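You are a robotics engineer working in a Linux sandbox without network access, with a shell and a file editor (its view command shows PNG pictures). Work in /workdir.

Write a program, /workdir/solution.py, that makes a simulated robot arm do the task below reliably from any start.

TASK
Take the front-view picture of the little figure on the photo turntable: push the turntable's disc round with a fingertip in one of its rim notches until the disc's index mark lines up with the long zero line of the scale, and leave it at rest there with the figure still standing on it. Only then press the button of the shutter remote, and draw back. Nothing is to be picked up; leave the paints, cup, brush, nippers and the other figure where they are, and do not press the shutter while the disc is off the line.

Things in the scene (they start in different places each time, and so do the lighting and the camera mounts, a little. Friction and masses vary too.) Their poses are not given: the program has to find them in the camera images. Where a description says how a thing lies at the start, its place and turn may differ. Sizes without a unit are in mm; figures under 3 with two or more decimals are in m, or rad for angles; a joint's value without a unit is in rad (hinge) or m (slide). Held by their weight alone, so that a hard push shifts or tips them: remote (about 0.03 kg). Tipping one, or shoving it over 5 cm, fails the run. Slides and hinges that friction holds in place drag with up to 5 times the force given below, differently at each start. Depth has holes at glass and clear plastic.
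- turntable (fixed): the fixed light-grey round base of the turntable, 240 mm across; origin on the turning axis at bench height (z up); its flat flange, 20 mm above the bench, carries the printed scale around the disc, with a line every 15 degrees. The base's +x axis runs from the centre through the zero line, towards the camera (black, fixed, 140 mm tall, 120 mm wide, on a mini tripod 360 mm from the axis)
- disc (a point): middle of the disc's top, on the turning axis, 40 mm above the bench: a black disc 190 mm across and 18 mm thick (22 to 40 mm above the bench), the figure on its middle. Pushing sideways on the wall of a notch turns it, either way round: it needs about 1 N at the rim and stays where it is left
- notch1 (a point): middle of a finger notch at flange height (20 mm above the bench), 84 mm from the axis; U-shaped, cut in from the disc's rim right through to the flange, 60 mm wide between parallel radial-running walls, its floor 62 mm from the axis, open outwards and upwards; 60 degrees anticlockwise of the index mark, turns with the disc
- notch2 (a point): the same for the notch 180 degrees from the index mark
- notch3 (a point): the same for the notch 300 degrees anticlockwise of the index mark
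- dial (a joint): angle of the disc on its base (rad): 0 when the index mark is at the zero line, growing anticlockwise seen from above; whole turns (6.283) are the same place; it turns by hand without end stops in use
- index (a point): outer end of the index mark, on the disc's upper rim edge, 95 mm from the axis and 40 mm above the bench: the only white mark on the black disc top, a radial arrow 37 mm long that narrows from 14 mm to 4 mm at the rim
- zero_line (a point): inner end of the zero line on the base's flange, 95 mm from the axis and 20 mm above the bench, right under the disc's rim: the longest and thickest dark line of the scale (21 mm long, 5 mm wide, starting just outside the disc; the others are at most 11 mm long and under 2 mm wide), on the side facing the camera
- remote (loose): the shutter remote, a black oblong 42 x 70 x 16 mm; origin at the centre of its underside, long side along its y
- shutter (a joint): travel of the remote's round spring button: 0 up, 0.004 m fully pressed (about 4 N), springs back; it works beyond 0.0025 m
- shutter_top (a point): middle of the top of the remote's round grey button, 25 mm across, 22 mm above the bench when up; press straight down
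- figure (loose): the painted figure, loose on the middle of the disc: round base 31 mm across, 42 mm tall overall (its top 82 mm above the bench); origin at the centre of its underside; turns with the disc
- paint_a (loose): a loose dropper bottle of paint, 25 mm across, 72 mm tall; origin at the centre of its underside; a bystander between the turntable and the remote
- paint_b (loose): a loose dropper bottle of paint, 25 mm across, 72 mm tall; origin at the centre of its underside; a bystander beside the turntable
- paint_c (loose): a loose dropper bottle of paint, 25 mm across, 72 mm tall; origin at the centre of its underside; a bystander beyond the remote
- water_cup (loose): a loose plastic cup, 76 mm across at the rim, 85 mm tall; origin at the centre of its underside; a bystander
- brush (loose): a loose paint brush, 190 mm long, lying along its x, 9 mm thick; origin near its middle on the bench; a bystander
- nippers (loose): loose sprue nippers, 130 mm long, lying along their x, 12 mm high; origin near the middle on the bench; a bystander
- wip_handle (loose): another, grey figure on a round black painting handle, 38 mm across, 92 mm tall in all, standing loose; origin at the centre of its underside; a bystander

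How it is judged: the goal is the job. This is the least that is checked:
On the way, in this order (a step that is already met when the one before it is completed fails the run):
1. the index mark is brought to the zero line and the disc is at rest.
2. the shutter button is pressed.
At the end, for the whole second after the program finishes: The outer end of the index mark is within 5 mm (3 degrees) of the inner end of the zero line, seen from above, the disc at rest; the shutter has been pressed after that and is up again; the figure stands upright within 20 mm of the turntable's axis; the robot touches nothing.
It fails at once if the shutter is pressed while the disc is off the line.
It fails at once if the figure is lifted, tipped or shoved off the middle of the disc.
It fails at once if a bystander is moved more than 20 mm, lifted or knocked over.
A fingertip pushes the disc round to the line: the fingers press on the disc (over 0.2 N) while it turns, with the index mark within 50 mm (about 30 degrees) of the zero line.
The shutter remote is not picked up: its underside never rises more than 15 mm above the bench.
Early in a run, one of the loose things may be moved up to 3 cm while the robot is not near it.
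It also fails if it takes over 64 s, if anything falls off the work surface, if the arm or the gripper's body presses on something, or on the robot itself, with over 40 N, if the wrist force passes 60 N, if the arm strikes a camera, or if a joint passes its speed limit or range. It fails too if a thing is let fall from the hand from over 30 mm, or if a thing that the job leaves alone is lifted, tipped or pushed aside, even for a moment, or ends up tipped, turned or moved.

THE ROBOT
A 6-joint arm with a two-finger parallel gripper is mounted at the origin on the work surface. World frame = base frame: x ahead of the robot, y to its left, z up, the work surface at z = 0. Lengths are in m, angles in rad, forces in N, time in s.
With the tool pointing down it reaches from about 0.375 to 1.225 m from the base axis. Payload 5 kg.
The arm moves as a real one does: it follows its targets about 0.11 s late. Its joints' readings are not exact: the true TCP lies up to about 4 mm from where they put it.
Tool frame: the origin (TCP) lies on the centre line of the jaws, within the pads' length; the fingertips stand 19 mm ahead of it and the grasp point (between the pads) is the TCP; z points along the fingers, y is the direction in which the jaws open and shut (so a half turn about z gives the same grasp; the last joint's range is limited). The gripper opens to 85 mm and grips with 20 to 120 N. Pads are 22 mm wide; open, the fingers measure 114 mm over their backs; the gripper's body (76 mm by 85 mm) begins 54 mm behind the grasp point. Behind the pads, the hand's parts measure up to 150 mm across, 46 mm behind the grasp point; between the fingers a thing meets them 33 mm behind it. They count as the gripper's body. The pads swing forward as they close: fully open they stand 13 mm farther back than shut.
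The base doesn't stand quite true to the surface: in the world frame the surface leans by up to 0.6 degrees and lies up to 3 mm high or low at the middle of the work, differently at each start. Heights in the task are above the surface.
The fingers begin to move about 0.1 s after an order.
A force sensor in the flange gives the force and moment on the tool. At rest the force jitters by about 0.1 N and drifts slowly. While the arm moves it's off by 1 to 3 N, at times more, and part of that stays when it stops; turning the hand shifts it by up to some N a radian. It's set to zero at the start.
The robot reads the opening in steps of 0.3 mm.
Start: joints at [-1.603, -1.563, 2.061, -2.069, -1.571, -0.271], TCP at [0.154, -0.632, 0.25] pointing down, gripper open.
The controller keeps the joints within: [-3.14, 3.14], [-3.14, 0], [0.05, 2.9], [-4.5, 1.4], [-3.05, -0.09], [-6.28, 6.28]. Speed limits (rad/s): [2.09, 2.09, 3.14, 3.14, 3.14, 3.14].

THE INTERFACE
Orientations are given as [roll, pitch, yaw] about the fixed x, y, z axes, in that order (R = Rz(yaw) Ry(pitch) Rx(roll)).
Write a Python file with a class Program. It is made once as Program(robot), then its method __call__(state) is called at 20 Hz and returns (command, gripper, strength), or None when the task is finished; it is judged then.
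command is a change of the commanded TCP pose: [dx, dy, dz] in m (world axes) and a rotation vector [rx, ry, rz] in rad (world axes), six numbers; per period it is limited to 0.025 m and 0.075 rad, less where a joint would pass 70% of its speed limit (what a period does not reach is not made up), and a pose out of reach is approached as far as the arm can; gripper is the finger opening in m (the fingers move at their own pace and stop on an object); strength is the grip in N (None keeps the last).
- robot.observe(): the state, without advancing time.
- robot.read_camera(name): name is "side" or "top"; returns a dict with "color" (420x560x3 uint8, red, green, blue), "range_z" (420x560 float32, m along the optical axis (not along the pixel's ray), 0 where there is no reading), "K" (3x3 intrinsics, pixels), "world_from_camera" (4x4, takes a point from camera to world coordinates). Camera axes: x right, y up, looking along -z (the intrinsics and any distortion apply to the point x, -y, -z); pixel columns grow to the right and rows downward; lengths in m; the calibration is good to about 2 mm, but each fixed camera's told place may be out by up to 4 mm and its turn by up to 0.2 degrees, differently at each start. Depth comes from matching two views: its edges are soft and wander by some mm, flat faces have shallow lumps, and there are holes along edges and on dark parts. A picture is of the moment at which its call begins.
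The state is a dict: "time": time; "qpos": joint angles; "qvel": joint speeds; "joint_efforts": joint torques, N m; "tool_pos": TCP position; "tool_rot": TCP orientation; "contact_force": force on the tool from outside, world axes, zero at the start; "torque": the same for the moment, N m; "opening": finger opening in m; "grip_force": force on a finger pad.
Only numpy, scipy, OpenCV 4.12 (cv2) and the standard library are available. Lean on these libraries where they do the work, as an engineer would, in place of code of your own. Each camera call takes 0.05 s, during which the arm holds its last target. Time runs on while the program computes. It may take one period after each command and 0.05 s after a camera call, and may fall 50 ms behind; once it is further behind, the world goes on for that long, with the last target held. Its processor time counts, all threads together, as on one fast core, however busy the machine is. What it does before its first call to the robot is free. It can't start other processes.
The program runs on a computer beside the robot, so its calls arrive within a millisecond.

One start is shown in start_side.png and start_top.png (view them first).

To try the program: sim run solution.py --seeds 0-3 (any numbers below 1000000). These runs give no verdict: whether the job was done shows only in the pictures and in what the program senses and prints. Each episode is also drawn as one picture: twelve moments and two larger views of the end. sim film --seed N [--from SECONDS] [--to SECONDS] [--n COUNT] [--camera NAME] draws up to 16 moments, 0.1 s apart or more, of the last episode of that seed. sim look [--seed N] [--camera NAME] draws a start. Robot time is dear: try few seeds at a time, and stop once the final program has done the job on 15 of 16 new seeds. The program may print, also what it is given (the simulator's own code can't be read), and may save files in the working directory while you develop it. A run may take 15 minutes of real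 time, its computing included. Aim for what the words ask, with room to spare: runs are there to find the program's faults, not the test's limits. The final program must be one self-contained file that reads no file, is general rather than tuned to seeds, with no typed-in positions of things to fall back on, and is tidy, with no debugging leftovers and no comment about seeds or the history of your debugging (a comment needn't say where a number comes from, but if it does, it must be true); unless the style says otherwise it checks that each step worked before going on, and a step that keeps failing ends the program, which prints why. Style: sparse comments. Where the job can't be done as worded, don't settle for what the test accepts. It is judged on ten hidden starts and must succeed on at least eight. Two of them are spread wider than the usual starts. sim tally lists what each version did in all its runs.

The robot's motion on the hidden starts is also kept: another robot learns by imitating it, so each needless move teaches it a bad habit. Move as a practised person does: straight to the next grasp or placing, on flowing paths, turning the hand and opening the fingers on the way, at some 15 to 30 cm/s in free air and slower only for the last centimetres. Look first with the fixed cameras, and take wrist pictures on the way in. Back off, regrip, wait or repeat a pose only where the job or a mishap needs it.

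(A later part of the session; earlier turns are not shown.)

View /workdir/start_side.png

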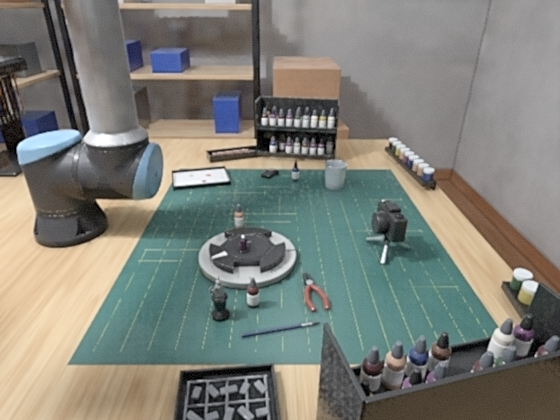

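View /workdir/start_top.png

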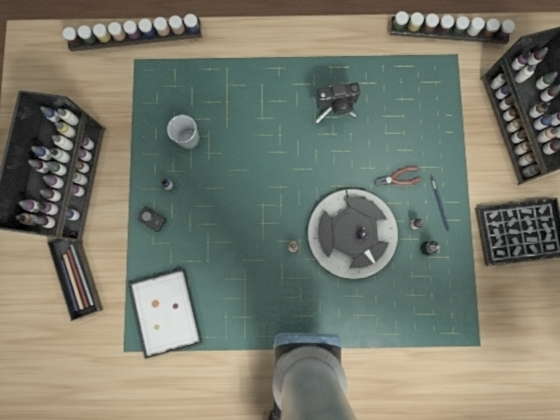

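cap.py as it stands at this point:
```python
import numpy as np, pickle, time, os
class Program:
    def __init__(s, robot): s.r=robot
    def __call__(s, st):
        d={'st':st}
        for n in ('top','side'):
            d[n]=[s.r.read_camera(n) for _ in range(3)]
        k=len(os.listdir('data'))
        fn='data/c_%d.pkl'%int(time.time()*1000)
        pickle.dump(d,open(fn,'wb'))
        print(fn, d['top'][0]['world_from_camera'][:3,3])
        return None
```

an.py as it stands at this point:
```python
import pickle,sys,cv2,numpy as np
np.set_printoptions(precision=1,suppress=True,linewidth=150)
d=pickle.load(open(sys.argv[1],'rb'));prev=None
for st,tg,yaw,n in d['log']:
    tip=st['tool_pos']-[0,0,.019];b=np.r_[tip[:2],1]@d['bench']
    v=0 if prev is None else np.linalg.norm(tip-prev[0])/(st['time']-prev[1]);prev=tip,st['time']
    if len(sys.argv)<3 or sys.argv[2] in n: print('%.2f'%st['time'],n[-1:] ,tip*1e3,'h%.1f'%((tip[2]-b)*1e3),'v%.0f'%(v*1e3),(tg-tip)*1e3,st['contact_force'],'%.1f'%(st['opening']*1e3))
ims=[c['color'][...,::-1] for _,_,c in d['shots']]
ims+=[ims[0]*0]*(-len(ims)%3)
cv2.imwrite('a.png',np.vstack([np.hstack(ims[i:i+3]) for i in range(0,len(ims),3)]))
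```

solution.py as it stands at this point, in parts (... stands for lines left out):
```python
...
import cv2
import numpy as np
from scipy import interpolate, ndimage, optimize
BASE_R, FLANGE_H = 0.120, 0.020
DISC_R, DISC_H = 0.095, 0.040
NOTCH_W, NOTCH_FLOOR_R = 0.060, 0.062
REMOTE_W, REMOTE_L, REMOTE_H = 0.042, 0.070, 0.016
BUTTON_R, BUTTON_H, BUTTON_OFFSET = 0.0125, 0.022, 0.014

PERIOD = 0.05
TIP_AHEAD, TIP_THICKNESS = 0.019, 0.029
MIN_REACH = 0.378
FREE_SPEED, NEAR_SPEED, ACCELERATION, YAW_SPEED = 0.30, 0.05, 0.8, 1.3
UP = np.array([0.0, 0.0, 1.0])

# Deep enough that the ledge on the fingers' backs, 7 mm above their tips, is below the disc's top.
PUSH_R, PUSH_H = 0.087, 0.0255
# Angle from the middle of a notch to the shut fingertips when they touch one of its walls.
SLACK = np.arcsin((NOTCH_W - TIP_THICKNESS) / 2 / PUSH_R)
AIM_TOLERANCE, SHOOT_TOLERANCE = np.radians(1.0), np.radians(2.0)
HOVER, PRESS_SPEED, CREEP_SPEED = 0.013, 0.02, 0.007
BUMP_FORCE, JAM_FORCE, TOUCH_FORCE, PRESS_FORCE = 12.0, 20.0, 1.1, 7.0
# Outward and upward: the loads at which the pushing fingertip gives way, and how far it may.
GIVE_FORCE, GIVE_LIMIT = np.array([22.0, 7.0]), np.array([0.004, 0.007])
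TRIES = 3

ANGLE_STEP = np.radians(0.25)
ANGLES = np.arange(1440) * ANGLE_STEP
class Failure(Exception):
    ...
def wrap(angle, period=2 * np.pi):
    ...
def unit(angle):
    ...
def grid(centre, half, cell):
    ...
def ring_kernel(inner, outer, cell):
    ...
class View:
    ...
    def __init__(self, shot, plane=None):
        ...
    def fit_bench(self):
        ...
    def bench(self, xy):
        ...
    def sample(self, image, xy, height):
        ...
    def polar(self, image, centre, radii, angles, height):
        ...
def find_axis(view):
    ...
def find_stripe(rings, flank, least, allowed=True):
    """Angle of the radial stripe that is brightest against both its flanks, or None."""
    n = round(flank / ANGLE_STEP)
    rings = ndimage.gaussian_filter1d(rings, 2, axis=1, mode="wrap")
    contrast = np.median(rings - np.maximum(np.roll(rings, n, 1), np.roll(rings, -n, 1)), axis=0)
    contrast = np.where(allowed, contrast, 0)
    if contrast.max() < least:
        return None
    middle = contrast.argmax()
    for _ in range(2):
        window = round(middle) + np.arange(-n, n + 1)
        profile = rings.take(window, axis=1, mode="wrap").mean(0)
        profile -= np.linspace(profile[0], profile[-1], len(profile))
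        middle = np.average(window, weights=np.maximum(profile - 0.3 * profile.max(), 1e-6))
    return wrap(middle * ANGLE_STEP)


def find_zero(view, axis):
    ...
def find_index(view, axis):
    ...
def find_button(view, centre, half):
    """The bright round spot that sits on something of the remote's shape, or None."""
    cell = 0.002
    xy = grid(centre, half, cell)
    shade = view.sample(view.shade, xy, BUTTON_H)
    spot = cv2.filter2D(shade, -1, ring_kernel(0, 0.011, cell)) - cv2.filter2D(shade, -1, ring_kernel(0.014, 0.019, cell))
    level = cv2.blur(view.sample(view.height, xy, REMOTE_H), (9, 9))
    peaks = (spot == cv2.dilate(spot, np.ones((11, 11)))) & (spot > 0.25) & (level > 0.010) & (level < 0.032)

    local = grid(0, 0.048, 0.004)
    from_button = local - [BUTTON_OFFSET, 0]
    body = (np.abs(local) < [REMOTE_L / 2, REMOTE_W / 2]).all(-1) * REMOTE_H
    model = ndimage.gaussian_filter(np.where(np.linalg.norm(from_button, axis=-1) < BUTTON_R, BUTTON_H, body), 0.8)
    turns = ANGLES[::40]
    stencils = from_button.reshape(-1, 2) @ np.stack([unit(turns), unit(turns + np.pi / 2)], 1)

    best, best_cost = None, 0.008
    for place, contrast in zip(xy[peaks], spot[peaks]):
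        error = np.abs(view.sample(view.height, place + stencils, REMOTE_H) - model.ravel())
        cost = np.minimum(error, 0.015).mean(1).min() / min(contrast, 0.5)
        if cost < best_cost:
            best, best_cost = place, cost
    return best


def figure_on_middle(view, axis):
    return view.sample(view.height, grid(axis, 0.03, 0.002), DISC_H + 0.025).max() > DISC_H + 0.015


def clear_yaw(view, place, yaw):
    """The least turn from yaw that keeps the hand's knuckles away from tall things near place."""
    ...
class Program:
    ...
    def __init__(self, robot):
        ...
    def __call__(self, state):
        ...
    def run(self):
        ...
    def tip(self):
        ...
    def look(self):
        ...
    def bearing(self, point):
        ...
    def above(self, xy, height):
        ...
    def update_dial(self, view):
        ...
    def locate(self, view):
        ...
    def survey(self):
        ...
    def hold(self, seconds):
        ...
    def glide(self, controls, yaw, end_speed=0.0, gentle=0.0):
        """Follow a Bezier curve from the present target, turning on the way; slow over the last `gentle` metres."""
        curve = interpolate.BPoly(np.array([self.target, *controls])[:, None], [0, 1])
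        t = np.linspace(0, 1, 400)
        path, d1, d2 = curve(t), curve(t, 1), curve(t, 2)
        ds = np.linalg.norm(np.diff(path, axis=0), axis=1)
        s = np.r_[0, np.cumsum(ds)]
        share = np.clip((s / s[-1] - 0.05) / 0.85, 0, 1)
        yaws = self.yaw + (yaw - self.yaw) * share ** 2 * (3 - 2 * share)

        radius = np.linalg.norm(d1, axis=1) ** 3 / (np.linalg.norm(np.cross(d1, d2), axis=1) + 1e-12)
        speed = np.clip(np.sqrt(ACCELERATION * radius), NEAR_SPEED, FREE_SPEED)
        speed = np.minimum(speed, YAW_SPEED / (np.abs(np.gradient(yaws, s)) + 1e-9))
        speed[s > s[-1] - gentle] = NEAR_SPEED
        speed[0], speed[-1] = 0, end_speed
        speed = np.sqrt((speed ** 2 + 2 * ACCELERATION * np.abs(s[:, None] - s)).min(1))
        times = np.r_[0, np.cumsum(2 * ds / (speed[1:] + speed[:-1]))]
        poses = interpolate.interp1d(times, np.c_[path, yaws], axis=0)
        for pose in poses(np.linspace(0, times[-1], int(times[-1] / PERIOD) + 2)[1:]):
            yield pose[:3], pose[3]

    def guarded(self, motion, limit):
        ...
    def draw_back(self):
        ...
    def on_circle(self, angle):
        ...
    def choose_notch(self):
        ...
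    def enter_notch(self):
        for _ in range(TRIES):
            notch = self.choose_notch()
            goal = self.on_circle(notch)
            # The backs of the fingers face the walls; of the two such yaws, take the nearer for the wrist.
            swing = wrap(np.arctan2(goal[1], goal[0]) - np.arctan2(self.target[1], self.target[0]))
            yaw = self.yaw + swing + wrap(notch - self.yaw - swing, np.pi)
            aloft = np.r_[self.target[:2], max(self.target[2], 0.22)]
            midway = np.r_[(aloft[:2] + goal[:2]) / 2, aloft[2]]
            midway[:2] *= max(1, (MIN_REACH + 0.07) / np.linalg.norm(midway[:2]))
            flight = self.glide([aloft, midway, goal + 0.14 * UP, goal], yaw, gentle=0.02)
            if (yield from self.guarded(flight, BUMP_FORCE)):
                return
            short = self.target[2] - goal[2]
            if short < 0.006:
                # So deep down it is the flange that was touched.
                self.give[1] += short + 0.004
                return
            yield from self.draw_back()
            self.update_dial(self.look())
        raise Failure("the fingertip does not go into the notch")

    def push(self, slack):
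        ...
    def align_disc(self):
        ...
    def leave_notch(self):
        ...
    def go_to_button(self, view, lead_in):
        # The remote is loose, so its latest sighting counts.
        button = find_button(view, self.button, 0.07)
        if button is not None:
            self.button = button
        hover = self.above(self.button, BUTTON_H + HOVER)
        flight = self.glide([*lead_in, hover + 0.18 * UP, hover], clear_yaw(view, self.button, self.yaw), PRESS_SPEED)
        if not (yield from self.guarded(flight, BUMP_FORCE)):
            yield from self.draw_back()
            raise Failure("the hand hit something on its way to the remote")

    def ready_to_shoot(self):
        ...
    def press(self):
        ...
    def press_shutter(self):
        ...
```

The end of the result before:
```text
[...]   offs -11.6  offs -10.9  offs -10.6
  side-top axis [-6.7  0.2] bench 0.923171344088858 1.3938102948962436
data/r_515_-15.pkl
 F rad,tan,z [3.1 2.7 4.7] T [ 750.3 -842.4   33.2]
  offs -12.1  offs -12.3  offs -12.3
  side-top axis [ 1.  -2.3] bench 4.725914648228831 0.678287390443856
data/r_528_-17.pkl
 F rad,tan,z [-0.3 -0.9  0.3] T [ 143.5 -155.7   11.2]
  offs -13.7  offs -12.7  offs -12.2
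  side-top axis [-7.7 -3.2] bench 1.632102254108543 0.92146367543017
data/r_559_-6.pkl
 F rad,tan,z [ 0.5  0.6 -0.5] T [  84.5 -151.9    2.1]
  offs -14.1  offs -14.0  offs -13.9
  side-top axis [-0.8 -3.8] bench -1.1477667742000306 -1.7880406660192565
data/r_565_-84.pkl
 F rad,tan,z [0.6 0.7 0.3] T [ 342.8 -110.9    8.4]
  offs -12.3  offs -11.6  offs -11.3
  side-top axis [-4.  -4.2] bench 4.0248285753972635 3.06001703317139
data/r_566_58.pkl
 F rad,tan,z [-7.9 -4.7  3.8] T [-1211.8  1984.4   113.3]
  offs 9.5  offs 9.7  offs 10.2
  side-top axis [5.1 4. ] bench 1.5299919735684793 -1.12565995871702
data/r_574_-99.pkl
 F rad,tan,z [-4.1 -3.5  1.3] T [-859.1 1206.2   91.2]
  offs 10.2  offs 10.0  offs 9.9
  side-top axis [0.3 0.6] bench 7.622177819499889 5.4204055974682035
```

```bash
cd /workdir; cat > df.py <<'E'
import pickle,sys,cv2,numpy as np
o=[]
for fn in sys.argv[1:]:
    d=pickle.load(open(fn,'rb'));S=d['shots']
    g=lambda k:cv2.cvtColor(S[k][2]['color'],cv2.COLOR_RGB2GRAY)
    # red = start, cyan = later
    t=np.dstack([g(-2),g(-2),g(0)])[90:320,100:480];s=np.dstack([g(-1),g(-1),g(1)])[140:370,130:430]
    im=np.hstack([t,s]).copy();cv2.putText(im,fn[5:-4],(5,15),0,.5,(0,255,255));o.append(im)
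o+=[o[0]*0]*(len(o)%2)
cv2.imwrite('a.png',cv2.resize(np.vstack([np.hstack(o[i:i+2]) for i in range(0,len(o),2)]),None,fx=1.4,fy=1.4,interpolation=cv2.INTER_CUBIC))
E
python3 df.py data/r_*
```

View /workdir/a.png

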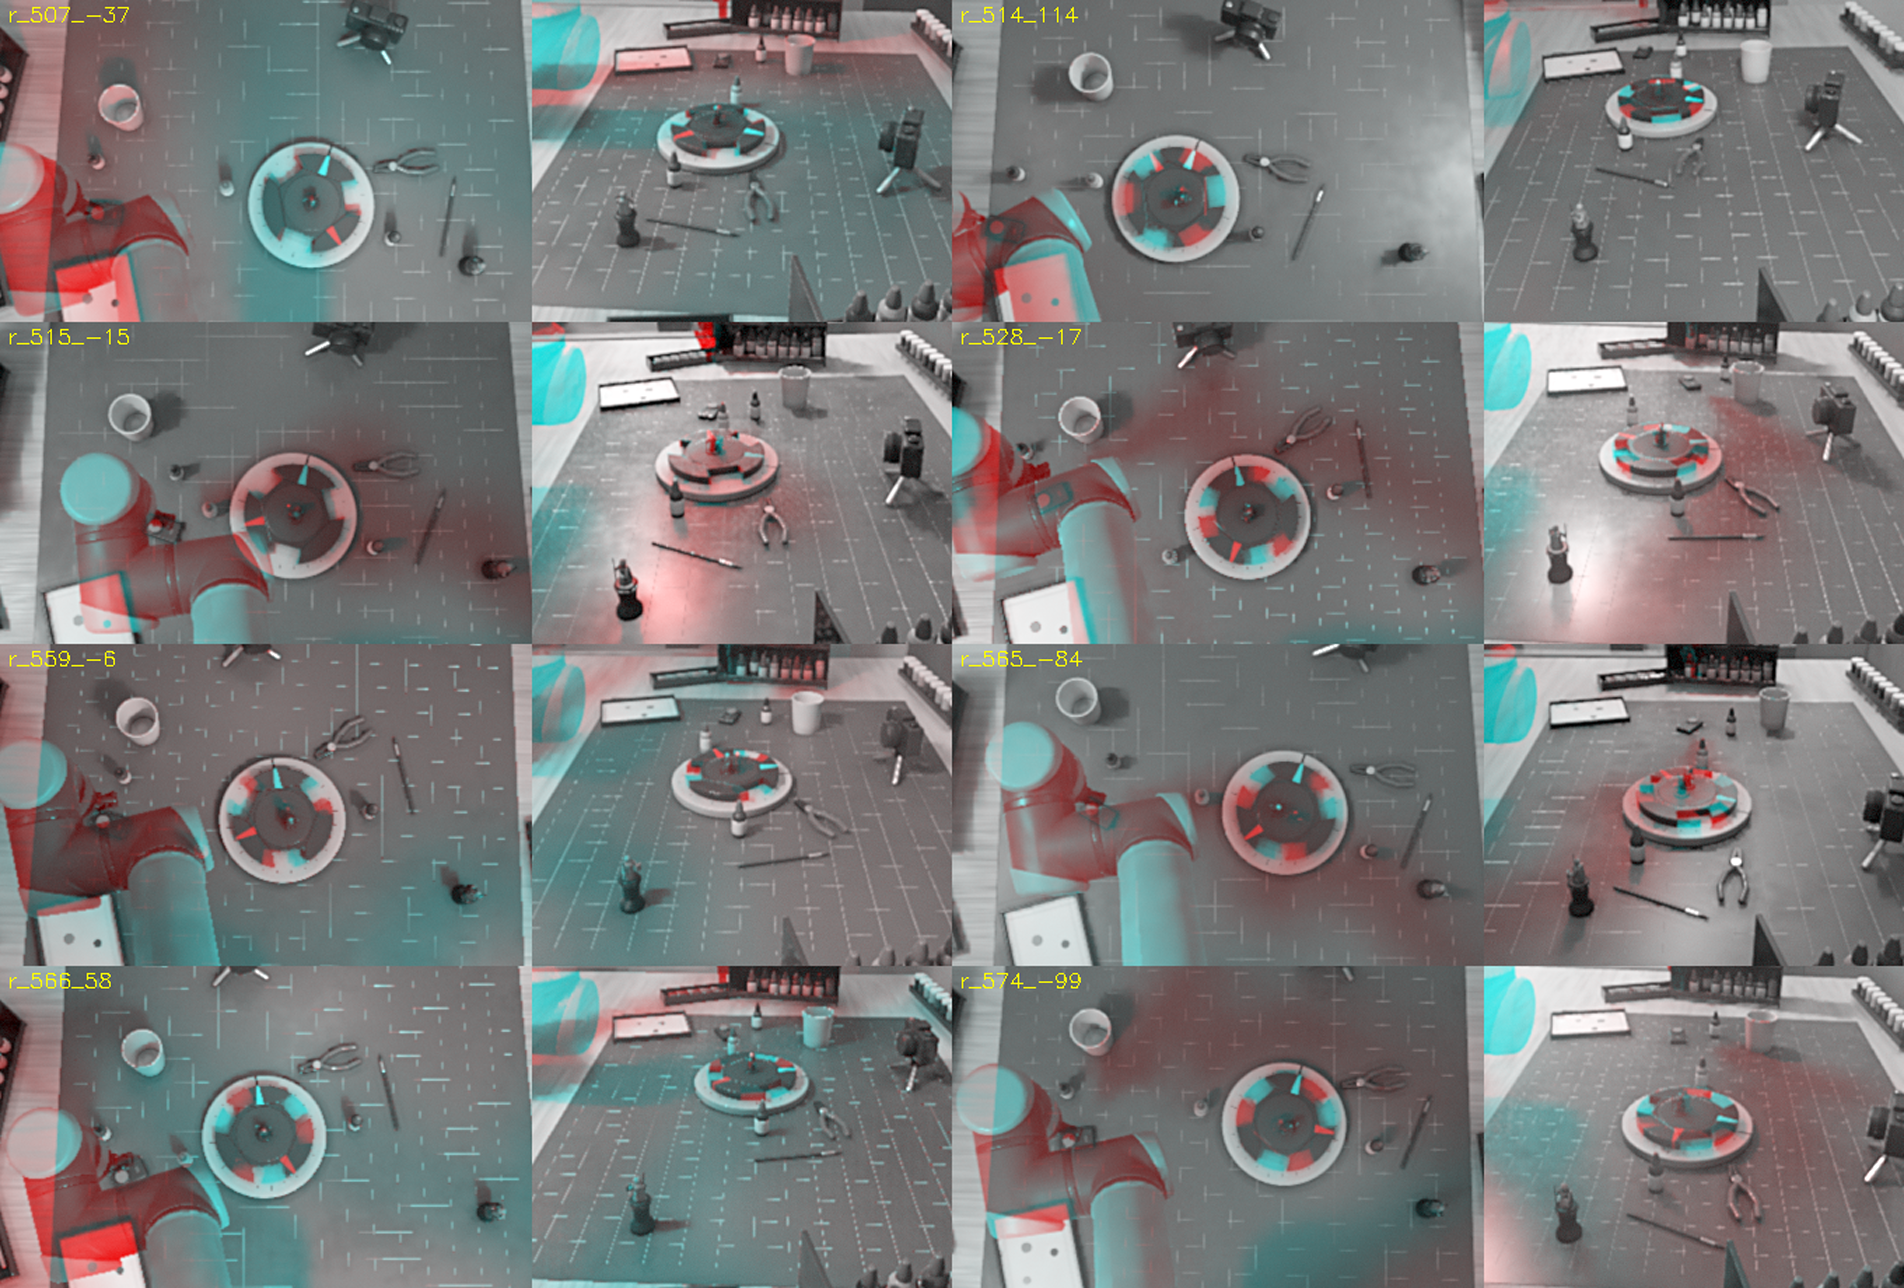

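```bash
cd /workdir; cat > cap.py <<'E'
import pickle, time
class Program:
    def __init__(s, robot): s.r=robot
    def __call__(s, st):
        c=s.r.read_camera('top'); fn='data/p_%d.pkl'%int(c['world_from_camera'][0,3]*1e6)
        pickle.dump(c,open(fn,'wb')); print(fn)
E
sim run cap.py --seeds 100-131 | grep -c data/
cat > t4.py <<'E'
import pickle,glob,re
src=open('solution.py').read()
src=src.replace("    if contrast.max() < least:","    k=contrast.argmax();LOG.append('%.2f/%.2f'%(contrast.max(),contrast[abs(wrap(ANGLES-ANGLES[k]))>.15].max()))\n    if contrast.max() < least:")
src=src.replace("        if cost < best_cost:","        C.append((round(cost*1e3,1),round(float(contrast),2)))\n        if cost < best_cost:")
LOG=[];C=[];exec(src)
o=[]
for fn in sorted(glob.glob('data/p_*')):
    LOG.clear();C.clear();c=pickle.load(open(fn,'rb'));v=View(c);ax=find_axis(v);z=find_zero(v,ax);ix=find_index(v,ax);b=find_button(v,ax,.6)
    print(ax.round(3),'z %4.0f dial %4.0f'%tuple(np.degrees([z,wrap(ix-z)])),b if b is None else b.round(3),LOG,[(float(a),b) for a,b in sorted(C)[:2]],'fig %.0f'%(1e3*v.sample(v.height, grid(ax, 0.03, 0.002), DISC_H + 0.025).max()))
    t=v.sample(c['color'],grid(ax,.13,.0015),.03)[::-1,::-1];r=v.sample(c['color'],grid(b if b is not None else ax,.13,.0015),.022)[::-1,::-1].copy();r[85:89,85:89]=255,0,0
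    o.append(np.hstack([t,r])[...,::-1])
cv2.imwrite('a.png',np.vstack([np.hstack(o[i:i+4]) for i in range(0,32,4)]))
E
python3 t4.py
```

View /workdir/a.png

```bash
cd /workdir; cat solution.py dev_tail.py > f1.py; cat >> f1.py <<'E'
# faults: too deep, overshoot, button 33 mm off
_Q=Program
class Program(_Q):
    def survey(s):
        super().survey(); s.bench[2]-=0.008; s.n=0; s.m=0
    def push(s, slack):
        s.n+=1
        if s.n==1: s.zero-=np.sign(s.dial)*.08
        yield from super().push(slack)
        if s.n==1: s.zero-=s.sense*.08
    def go_to_button(s, view, lead):
        s.m+=1; global find_button
        fb=find_button
        if s.m==1: find_button=lambda *a: fb(*a)+[0,-.032]
        g=super().go_to_button(view, lead); yield next(g); find_button=fb; yield from g
E
cat solution.py dev_tail.py > f2.py; cat >> f2.py <<'E'
# faults: opposite notch out of reach, first entry on top of the disc
MIN_REACH=0.44
_Q=Program
class Program(_Q):
    def survey(s):
        super().survey(); s.dial+=0.6
E
sim run f1.py --seeds 8; sim run f2.py --seeds 12
```

```text
32
[ 0.599 -0.046] z   22 dial   76 [0.639 0.326] ['0.43/0.06', '1.03/0.04'] [(4.2, 0.53), (9.6, 0.28)] fig 71
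[ 0.542 -0.143] z   -2 dial -169 [0.564 0.285] ['0.62/0.08', '0.98/0.02'] [(4.9, 0.48), (10.7, 0.59)] fig 72
[ 0.587 -0.078] z   14 dial  146 [0.525 0.256] ['0.43/0.04', '0.90/0.02'] [(7.8, 0.38), (10.7, 0.61)] fig 71
[ 0.604 -0.072] z    4 dial  170 [0.45  0.386] ['0.43/0.13', '0.93/0.02'] [(3.9, 0.71), (9.9, 0.66)] fig 73
[0.508 0.051] z   -8 dial -150 [0.53  0.367] ['0.43/0.09', '0.99/0.02'] [(4.7, 0.67), (10.6, 1.33)] fig 72
[0.559 0.039] z  -13 dial  151 [0.441 0.391] ['0.43/0.05', '0.88/0.02'] [(7.0, 0.36), (12.4, 0.36)] fig 71
[0.593 0.142] z    7 dial  -63 [0.489 0.4  ] ['0.35/0.07', '0.81/0.03'] [(4.5, 0.46), (10.8, 1.34)] fig 72
[0.564 0.037] z  -23 dial   60 [0.462 0.349] ['0.46/0.06', '0.95/0.03'] [(4.7, 0.61), (10.8, 1.48)] fig 70
[0.536 0.124] z    2 dial   87 [0.494 0.41 ] ['0.45/0.11', '1.14/0.02'] [(3.9, 0.68), (11.2, 0.45)] fig 68
[ 0.538 -0.06 ] z   18 dial  139 [0.542 0.344] ['0.40/0.13', '0.85/0.04'] [(3.7, 0.59), (11.2, 0.47)] fig 73
[ 0.514 -0.21 ] z   13 dial  -99 [0.56  0.312] ['0.40/0.05', '0.97/0.03'] [(3.9, 0.66), (10.1, 0.6)] fig 71
[0.619 0.024] z    3 dial  -60 [0.471 0.288] ['0.40/0.07', '0.95/0.04'] [(4.1, 0.49), (11.5, 0.87)] fig 68
[ 0.59  -0.091] z    4 dial -113 [0.486 0.337] ['0.53/0.09', '1.09/0.03'] [(4.2, 0.5), (9.9, 0.31)] fig 72
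[0.607 0.065] z  -13 dial  171 [0.501 0.403] ['0.45/0.03', '1.02/0.02'] [(4.2, 0.57), (11.6, 0.25)] fig 70
[0.597 0.009] z    7 dial  126 [0.583 0.363] ['0.49/0.03', '1.00/0.01'] [(5.1, 0.56), (11.1, 0.51)] fig 71
[ 0.481 -0.004] z   19 dial  -75 [0.629 0.224] ['0.42/0.09', '1.01/0.03'] [(5.5, 0.49), (11.4, 0.5)] fig 73
[ 0.605 -0.005] z   22 dial   86 [0.537 0.371] ['0.42/0.05', '0.89/0.01'] [(4.1, 0.52), (12.7, 0.5)] fig 69
[0.486 0.018] z  -13 dial   72 [0.45  0.416] ['0.44/0.09', '1.01/0.02'] [(3.7, 0.62), (11.7, 0.77)] fig 75
[ 0.606 -0.092] z   17 dial   41 [0.502 0.21 ] ['0.38/0.08', '0.62/0.03'] [(4.4, 0.59), (8.9, 0.5)] fig 72
[ 0.584 -0.12 ] z   17 dial -144 [0.51 0.39] ['0.45/0.07', '1.05/0.03'] [(4.0, 0.65), (8.9, 0.85)] fig 71
[ 0.502 -0.171] z  -15 dial   60 [0.482 0.361] ['0.39/0.08', '1.03/0.02'] [(3.9, 0.58), (10.8, 0.59)] fig 74
[ 0.573 -0.09 ] z    2 dial   93 [0.541 0.324] ['0.46/0.06', '0.89/0.03'] [(4.9, 0.61), (9.9, 1.64)] fig 70
[ 0.485 -0.126] z    9 dial  127 [0.499 0.224] ['0.51/0.09', '0.99/0.02'] [(4.0, 0.67), (10.4, 0.67)] fig 76
[ 0.533 -0.037] z   12 dial  132 [0.563 0.413] ['0.44/0.11', '0.90/0.02'] [(4.9, 0.62), (10.9, 0.54)] fig 73
[ 0.477 -0.152] z    9 dial   41 [0.573 0.396] ['0.51/0.09', '1.11/0.04'] [(4.8, 0.39), (7.9, 0.36)] fig 75
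[0.488 0.042] z  -21 dial  -52 [0.474 0.304] ['0.40/0.06', '0.89/0.01'] [(6.8, 0.43), (13.9, 0.47)] fig 73
[0.626 0.048] z  -16 dial  135 [0.466 0.386] ['0.46/0.08', '1.09/0.02'] [(3.6, 0.66), (10.6, 0.43)] fig 70
[0.535 0.032] z   14 dial -137 [0.513 0.324] ['0.40/0.06', '0.86/0.01'] [(4.8, 0.42), (11.9, 0.46)] fig 72
[ 0.555 -0.1  ] z    7 dial   93 [0.467 0.374] ['0.33/0.06', '0.95/0.02'] [(4.3, 0.69), (10.3, 0.67)] fig 73
[0.559 0.07 ] z  -17 dial  110 [0.575 0.33 ] ['0.45/0.04', '0.94/0.02'] [(4.2, 0.65), (10.9, 0.46)] fig 71
[ 0.529 -0.017] z   -7 dial -168 [0.473 0.395] ['0.48/0.06', '0.93/0.02'] [(4.0, 0.6), (11.8, 0.6)] fig 71
[ 0.591 -0.017] z    6 dial  -80 [0.535 0.419] ['0.39/0.08', '0.94/0.05'] [(4.7, 0.71), (10.2, 0.5)] fig 75
```

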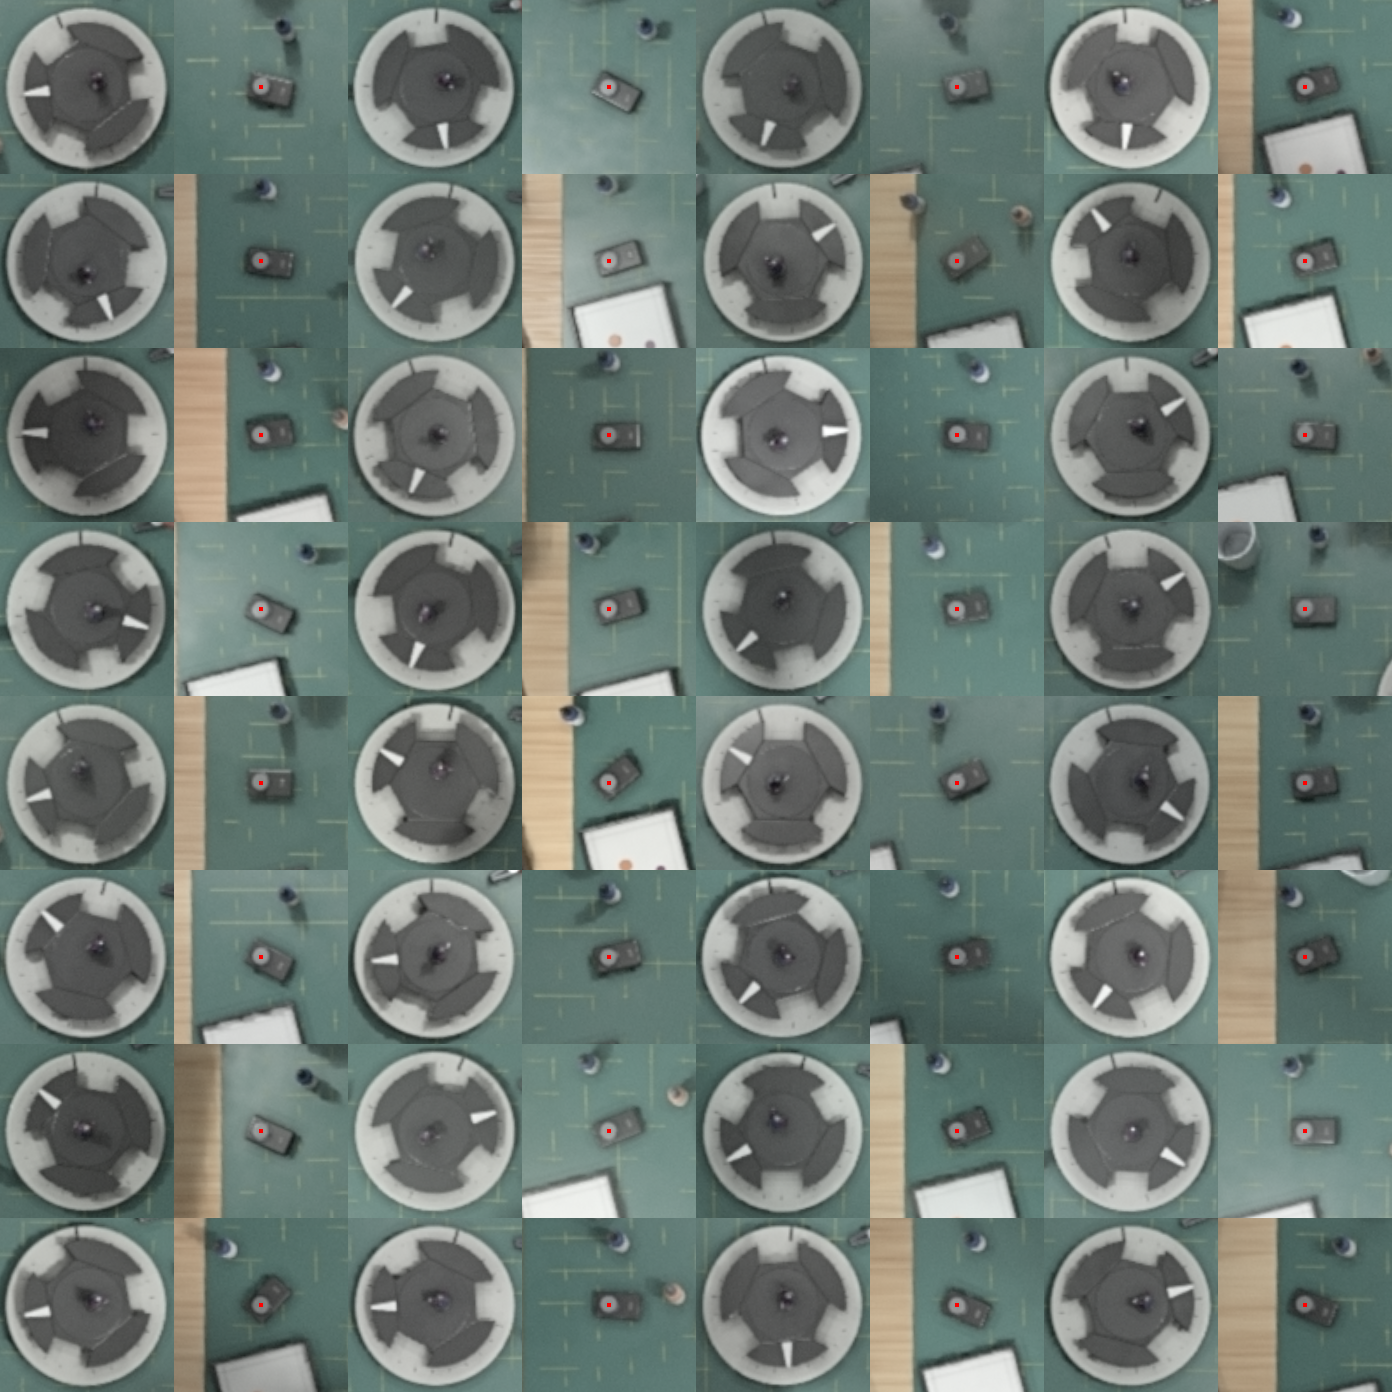

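```text
seed 8: stopped at 3.51 s: the force at the wrist passed 60 N (3.51 s, 0.07 s of it while the program computed)
  peaks (forces smoothed over 0.04 s; joint_speed as a share of its limit): {'wrist_N': 62.57, 'joint_speed': 0.28}
  printed:
    axis [ 0.559 -0.006] zero 10.5 button [0.545 0.334]
seed 8 drawn, picture: /workdir/pics/film_58_8.png
1 run
seed 12: stopped at 3.80 s: the force at the wrist passed 60 N (3.8 s, 0.07 s of it while the program computed)
  peaks (forces smoothed over 0.04 s; joint_speed as a share of its limit): {'wrist_N': 62.37, 'joint_speed': 0.31}
  printed:
    axis [0.514 0.114] zero -21.2 button [0.456 0.448]
seed 12 drawn, picture: /workdir/pics/film_59_12.png
1 run
```

```bash
cd /workdir; python3 - <<'E'
s=open('solution.py').read()
def rep(a,b):
    global s
    assert s.count(a)==1,a
    s=s.replace(a,b)
rep("FREE_SPEED, NEAR_SPEED, ACCELERATION, YAW_SPEED = 0.30, 0.05, 0.8, 1.3","FREE_SPEED, NEAR_SPEED, FEEL_SPEED, CREEP_SPEED = 0.30, 0.05, 0.02, 0.007\nACCELERATION, YAW_SPEED = 0.8, 1.3")
rep("HOVER, PRESS_SPEED, CREEP_SPEED = 0.013, 0.02, 0.007","HOVER = 0.013")
s=s.replace("PRESS_SPEED","FEEL_SPEED")
rep("- gentle] = NEAR_SPEED","- gentle] = FEEL_SPEED")
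rep("gentle=0.02)","gentle=0.018)")
rep("12.0, 20.0, 1.1","10.0, 20.0, 1.1")
a=s.index("    local = grid(0, 0.048");b=s.index("def figure_on")
s=s[:a]+'''    local = grid(0, 0.048, 0.003).reshape(-1, 2)
    from_button = local - [BUTTON_OFFSET, 0]
    button = np.linalg.norm(from_button, axis=1) < BUTTON_R
    body = (np.abs(local) < [REMOTE_L / 2, REMOTE_W / 2]).all(1)
    relief = np.where(button, BUTTON_H, body * REMOTE_H)
    turns = ANGLES[::40]
    stencils = from_button @ np.stack([unit(turns), unit(turns + np.pi / 2)], 1)

    best, best_cost = None, 0.003
    for place in xy[peaks]:
        error = np.abs(view.sample(view.height, place + stencils, REMOTE_H) - relief)
        shades = view.sample(view.shade, place + stencils[:, body], 0.02)
        likeness = np.corrcoef(button[body], shades)[0, 1:]
        cost = (np.minimum(error, 0.015).mean(1) * (1 - likeness)).min()
        if cost < best_cost:
            best, best_cost = place, cost
    return best


'''+s[b:]
rep("(spot > 0.25)","(spot > 0.18)")
open('solution.py','w').write(s)
E
cat > t5.py <<'E'
import pickle,glob,time
src=open('solution.py').read()
src=src.replace("        if cost < best_cost:","        C.append(round(float(cost)*1e3,1))\n        if cost < best_cost:")
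C=[];exec(src)
S=[pickle.load(open(f,'rb')) for f in sorted(glob.glob('data/p_*'))]+[pickle.load(open(f,'rb'))['top'][0] for f in glob.glob('data/s?.pkl')]+[pickle.load(open(f,'rb'))['shots'][0][2] for f in glob.glob('data/r_*')]
for c in S:
    C.clear();v=View(c);ax=find_axis(v);t=time.process_time();b=find_button(v,ax,.6);print(b.round(3),sorted(C)[:2],round(time.process_time()-t,2),end=' | ')
E
python3 t5.py
```

```text
[0.639 0.326] [1.1, 3.0] 0.13 | [0.564 0.285] [1.2, 2.5] 0.11 | [0.525 0.256] [0.9, 2.9] 0.1 | [0.45  0.386] [0.4, 3.0] 0.1 | [0.53  0.367] [0.7, 2.9] 0.1 | [0.441 0.391] [1.1, 2.1] 0.1 | [0.489 0.4  ] [0.6, 2.9] 0.1 | [0.462 0.349] [0.6, 3.1] 0.09 | [0.494 0.41 ] [0.4, 1.7] 0.1 | [0.542 0.344] [0.9, 2.2] 0.09 | [0.56  0.312] [0.4, 2.2] 0.1 | [0.471 0.288] [0.8, 3.0] 0.12 | [0.486 0.337] [0.9, 2.1] 0.11 | [0.501 0.403] [0.6, 2.7] 0.1 | [0.583 0.363] [0.4, 1.1] 0.1 | [0.629 0.224] [0.7, 3.1] 0.1 | [0.537 0.371] [0.9, 2.9] 0.1 | [0.45  0.416] [0.5, 3.2] 0.11 | [0.502 0.21 ] [0.8, 2.8] 0.1 | [0.51 0.39] [0.5, 2.4] 0.09 | [0.482 0.361] [0.7, 3.3] 0.11 | [0.541 0.324] [0.6, 2.6] 0.11 | [0.499 0.224] [0.4, 2.6] 0.09 | [0.563 0.413] [0.5, 3.1] 0.1 | [0.573 0.396] [1.1, 2.7] 0.1 | [0.474 0.304] [0.6, 2.4] 0.08 | [0.466 0.386] [0.3, 1.9] 0.1 | [0.513 0.324] [0.6, 2.3] 0.09 | [0.467 0.374] [0.5, 1.8] 0.1 | [0.575 0.33 ] [0.4, 1.3] 0.1 | [0.473 0.395] [0.5, 2.6] 0.1 | [0.535 0.419] [0.6, 2.1] 0.12 | [0.497 0.245] [0.6, 2.7] 0.1 | [0.473 0.358] [0.5, 2.4] 0.1 | [0.51  0.314] [0.9, 3.1] 0.11 | [0.52  0.356] [1.1, 2.8] 0.1 | [0.567 0.362] [0.5, 2.3] 0.12 | [0.482 0.338] [0.5, 2.2] 0.11 | [0.485 0.373] [0.5, 1.8] 0.09 | [0.496 0.331] [0.8, 3.1] 0.11 | [0.49  0.332] [0.4, 2.4] 0.1 | [0.575 0.286] [0.8, 2.6] 0.1 | [0.497 0.245] [0.6, 2.7] 0.1 | [0.545 0.334] [0.4, 1.5] 0.1 | [0.568 0.375] [0.6, 2.3] 0.11 | [0.53  0.313] [0.5, 3.2] 0.1 | [0.456 0.448] [0.5, 1.6] 0.1 | [0.485 0.373] [0.5, 1.8] 0.09 |
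```

```bash
cd /workdir; sed -i 's/best_cost = None, 0.003/best_cost = None, 0.0022/' solution.py
for f in f1 f2; do sed -n '/^# faults/,$p' $f.py > $f.tail; cat solution.py dev_tail.py $f.tail > $f.py; done; sim run f1.py --seeds 8; sim run f2.py --seeds 12
```

```text
seed 8: ran (6.32 s, 0.07 s of it while the program computed)
  peaks (forces smoothed over 0.04 s; joint_speed as a share of its limit): {'wrist_N': 57.2, 'joint_speed': 0.27}
  printed:
    axis [ 0.559 -0.006] zero 10.5 button [0.545 0.334]
    Stopped: the disc is jammed.
     0.0s:104.81 give [0.         6.24235914]
    data/r_559_-6.pkl button moved [0. 0.]
seed 8 drawn, picture: /workdir/pics/film_60_8.png
1 run
seed 12: ran (11.37 s, 0.12 s of it while the program computed)
  peaks (forces smoothed over 0.04 s; joint_speed as a share of its limit): {'wrist_N': 47.04, 'joint_speed': 0.3}
  printed:
    axis [0.514 0.114] zero -21.2 button [0.456 0.448]
    Stopped: the fingertip does not go into the notch.
     0.0s:51.99 hidden hidden hidden give [0. 0.]
    data/r_514_114.pkl button moved [0. 0.]
seed 12 drawn, picture: /workdir/pics/film_61_12.png
1 run
```

```bash
cd /workdir; python3 an.py data/r_559_-6.pkl | sed -n 56,92p; python3 an.py data/r_514_114.pkl | sed -n 68,84p
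```

View /workdir/a.png

```text
2.92 ['guarded'] [586.7 -96.3  60.1] h69.1 v229 [  7.1   9.2 -22.1] [ 2.2  0.3 -1. ] 0.0
2.97 ['guarded'] [589.7 -92.3  51.9] h60.8 v193 [  4.7   6.  -17.3] [ 2.5 -0.4 -1.6] 0.0
3.02 ['guarded'] [591.8 -89.6  44.9] h53.9 v154 [  3.    3.5 -12.1] [ 0.6 -1.3  0.1] 0.0
3.07 ['guarded'] [593.1 -87.8  39.6] h48.6 v115 [ 1.8  1.9 -7.7] [ 0.5 -1.8 -0.8] 0.0
3.12 ['guarded'] [593.8 -86.8  36. ] h45.0 v76 [ 1.2  1.1 -5.1] [ 1.3 -1.7  0.1] 0.0
3.17 ['guarded'] [594.3 -86.3  33.7] h42.7 v49 [ 0.8  0.7 -3.7] [ 1.5 -0.4  0.2] 0.0
3.22 ['guarded'] [594.6 -86.   32.2] h41.2 v31 [ 0.6  0.5 -3.2] [ 1.2 -0.4  0.2] 0.0
3.27 ['guarded'] [594.8 -85.8  31. ] h40.0 v24 [ 0.5  0.4 -3.1] [ 1.5 -0.6  0.1] 0.0
3.32 ['guarded'] [595.  -85.6  30. ] h39.0 v21 [ 0.4  0.4 -3. ] [ 1.8 -0.7  0.5] 0.0
3.37 ['guarded'] [595.2 -85.5  29. ] h38.0 v20 [ 0.3  0.4 -3. ] [ 1.3 -0.4 -0.2] 0.0
3.42 ['guarded'] [595.3 -85.4  28. ] h37.0 v20 [ 0.3  0.3 -3. ] [ 1.  -0.6  0.8] 0.0
3.47 ['guarded'] [595.4 -85.2  27.1] h36.0 v20 [ 0.3  0.3 -3. ] [ 0.6 -0.4  0.4] 0.0
3.52 ['guarded'] [595.5 -85.1  26.1] h35.1 v20 [ 0.2  0.3 -3. ] [ 1.3 -0.9  0.2] 0.0
3.57 ['guarded'] [595.5 -85.1  25.1] h34.1 v20 [ 0.2  0.2 -3. ] [ 1.2 -0.4  0.4] 0.0
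3.62 ['guarded'] [595.6 -85.   24.1] h33.1 v20 [ 0.2  0.2 -3. ] [ 1.4 -0.7  0.4] 0.0
3.67 ['guarded'] [595.7 -84.9  23.1] h32.1 v20 [ 0.1  0.2 -3. ] [ 1.8 -0.6  0.7] 0.0
3.72 ['guarded'] [595.7 -84.8  22.1] h31.1 v20 [ 0.1  0.1 -3.1] [ 1.6 -0.7  0.7] 0.0
3.77 ['guarded'] [595.8 -84.8  21.2] h30.1 v20 [ 0.1  0.1 -3.1] [ 1.5 -1.   0.3] 0.0
3.82 ['guarded'] [595.8 -84.7  20.2] h29.1 v20 [ 0.1  0.1 -2.6] [ 2.  -0.7  0.2] 0.0
3.87 ['guarded'] [595.8 -84.7  19.2] h28.2 v20 [ 0.   0.  -2.2] [ 0.7 -0.7  8. ] 0.0
3.92 ['guarded'] [596.1 -84.8  18.8] h27.7 v10 [0. 0. 0.] [-20.    8.7  47. ] 0.0
3.97 ['guarded'] [596.2 -84.8  18.6] h27.6 v3 [-1.2 -0.3  4.1] [-26.7  10.2  58. ] 0.0
4.02 ['guarded'] [596.  -84.8  19. ] h28.0 v8 [0. 0. 0.] [-11.1   4.6  22.4] 0.0
4.07 ['glide'] [595.6 -84.8  20. ] h29.0 v23 [ 0.4  0.  -0.1] [0.8 0.1 0.8] 0.0
4.12 ['glide'] [595.9 -84.9  20.3] h29.3 v7 [0.2 0.1 2.6] [ 1.7 -1.1  0. ] 0.0
4.17 ['glide'] [595.9 -84.8  20.1] h29.1 v4 [ 0.2 -0.   7.7] [ 1.3 -0.9 -1.2] 0.0
4.22 ['glide'] [595.8 -84.7  21.1] h30.1 v20 [ 0.2 -0.1 13.5] [ 1.  -0.1 -1.8] 0.0
4.27 ['glide'] [595.8 -84.7  23.9] h32.9 v55 [ 0.3 -0.1 19.5] [ 1.6 -0.8 -2.3] 0.0
4.32 ['glide'] [595.8 -84.7  28.6] h37.6 v94 [ 0.3 -0.1 25.6] [ 1.8 -0.9 -1.8] 0.0
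4.37 ['glide'] [595.8 -84.7  35.3] h44.2 v133 [ 0.3 -0.1 31.6] [ 0.8  0.5 -2.2] 0.0
4.42 ['glide'] [595.8 -84.7  43.8] h52.8 v172 [ 0.2 -0.1 37.2] [ 1.6 -0.4 -1.6] 0.0
4.47 ['glide'] [595.9 -84.7  54.4] h63.4 v211 [ 0.2 -0.  39.4] [ 0.6 -2.3 -1.4] 0.0
4.52 ['glide'] [596.  -84.8  66.6] h75.6 v244 [ 0.1  0.  37.9] [ 1.  -0.9 -0.6] 0.0
4.57 ['glide'] [596.2 -84.9  79.5] h88.5 v257 [-0.1  0.1 33.9] [ 2.3 -1.   0.5] 0.0
4.62 ['glide'] [596.4 -84.9  91.6] h100.6 v244 [-0.3  0.1 28.5] [ 2.6 -0.1  1.8] 0.0
4.67 ['glide'] [596.4 -84.9 102.4] h111.4 v215 [-0.4  0.2 22.7] [1.8 0.9 1.8] 0.0
4.72 ['glide'] [596.5 -84.9 111.3] h120.3 v179 [-0.4  0.2 16.7] [ 1.1 -1.  -0. ] 0.0
3.58 ['guarded'] [595.5 111.1  61.1] h59.8 v191 [  3.6   8.2 -16.5] [ 2.1 -1.3 -0.2] 0.0
3.62 ['guarded'] [597.  114.7  54.6] h53.3 v153 [  2.3   4.9 -11.5] [ 2.  -2.1 -1. ] 0.0
3.67 ['guarded'] [598.  117.1  49.5] h48.2 v114 [ 1.4  2.8 -7.4] [ 2.5 -1.5 -0.4] 0.0
3.73 ['guarded'] [598.6 118.5  46. ] h44.8 v75 [ 1.   1.6 -4.9] [ 1.8 -2.  -0.5] 0.0
3.77 ['guarded'] [598.9 119.3  43.8] h42.5 v48 [ 0.7  1.1 -3.7] [ 1.2 -1.8 -0. ] 0.0
3.83 ['guarded'] [599.2 119.8  42.4] h41.1 v31 [ 0.5  0.8 -3.2] [ 1.  -1.6 -0.4] 0.0
3.88 ['guarded'] [599.4 120.1  41.2] h39.9 v24 [ 0.4  0.7 -3. ] [ 2.1 -1.5 -0.2] 0.0
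3.92 ['guarded'] [599.6 120.3  40.3] h39.0 v19 [0. 0. 0.] [-12.3  -4.   27.1] 0.0
3.98 ['glide'] [599.9 120.4  40. ] h38.7 v8 [-0.2 -0.1  1.3] [-26.4  -4.6  50.7] 0.0
4.03 ['glide'] [599.8 120.3  40.3] h39.0 v6 [-0.1 -0.   4. ] [-16.5  -3.4  29.3] 0.0
4.08 ['glide'] [599.6 120.3  40.8] h39.5 v12 [0.1 0.  8.3] [ 0.9 -1.6 -0.2] 0.0
4.12 ['glide'] [599.5 120.3  42.2] h40.9 v29 [ 0.1 -0.  13.8] [ 1.8 -1.1 -1.3] 0.0
4.17 ['glide'] [599.4 120.3  45.2] h43.9 v59 [ 0.2 -0.  19.6] [ 1.  -1.4 -0.8] 0.0
4.22 ['glide'] [599.4 120.3  49.9] h48.6 v95 [ 0.3  0.  25.6] [ 1.3 -1.2 -1.9] 0.0
4.28 ['glide'] [599.4 120.3  56.6] h55.3 v133 [ 0.3  0.  31.6] [ 1.2 -1.1 -2. ] 0.0
4.33 ['glide'] [599.4 120.3  65.2] h63.9 v172 [ 0.2  0.  37.2] [ 2.   0.3 -2.7] 0.0
4.38 ['glide'] [599.5 120.3  75.7] h74.4 v211 [ 0.2  0.  39.4] [ 2.3 -1.  -2.2] 0.0
```

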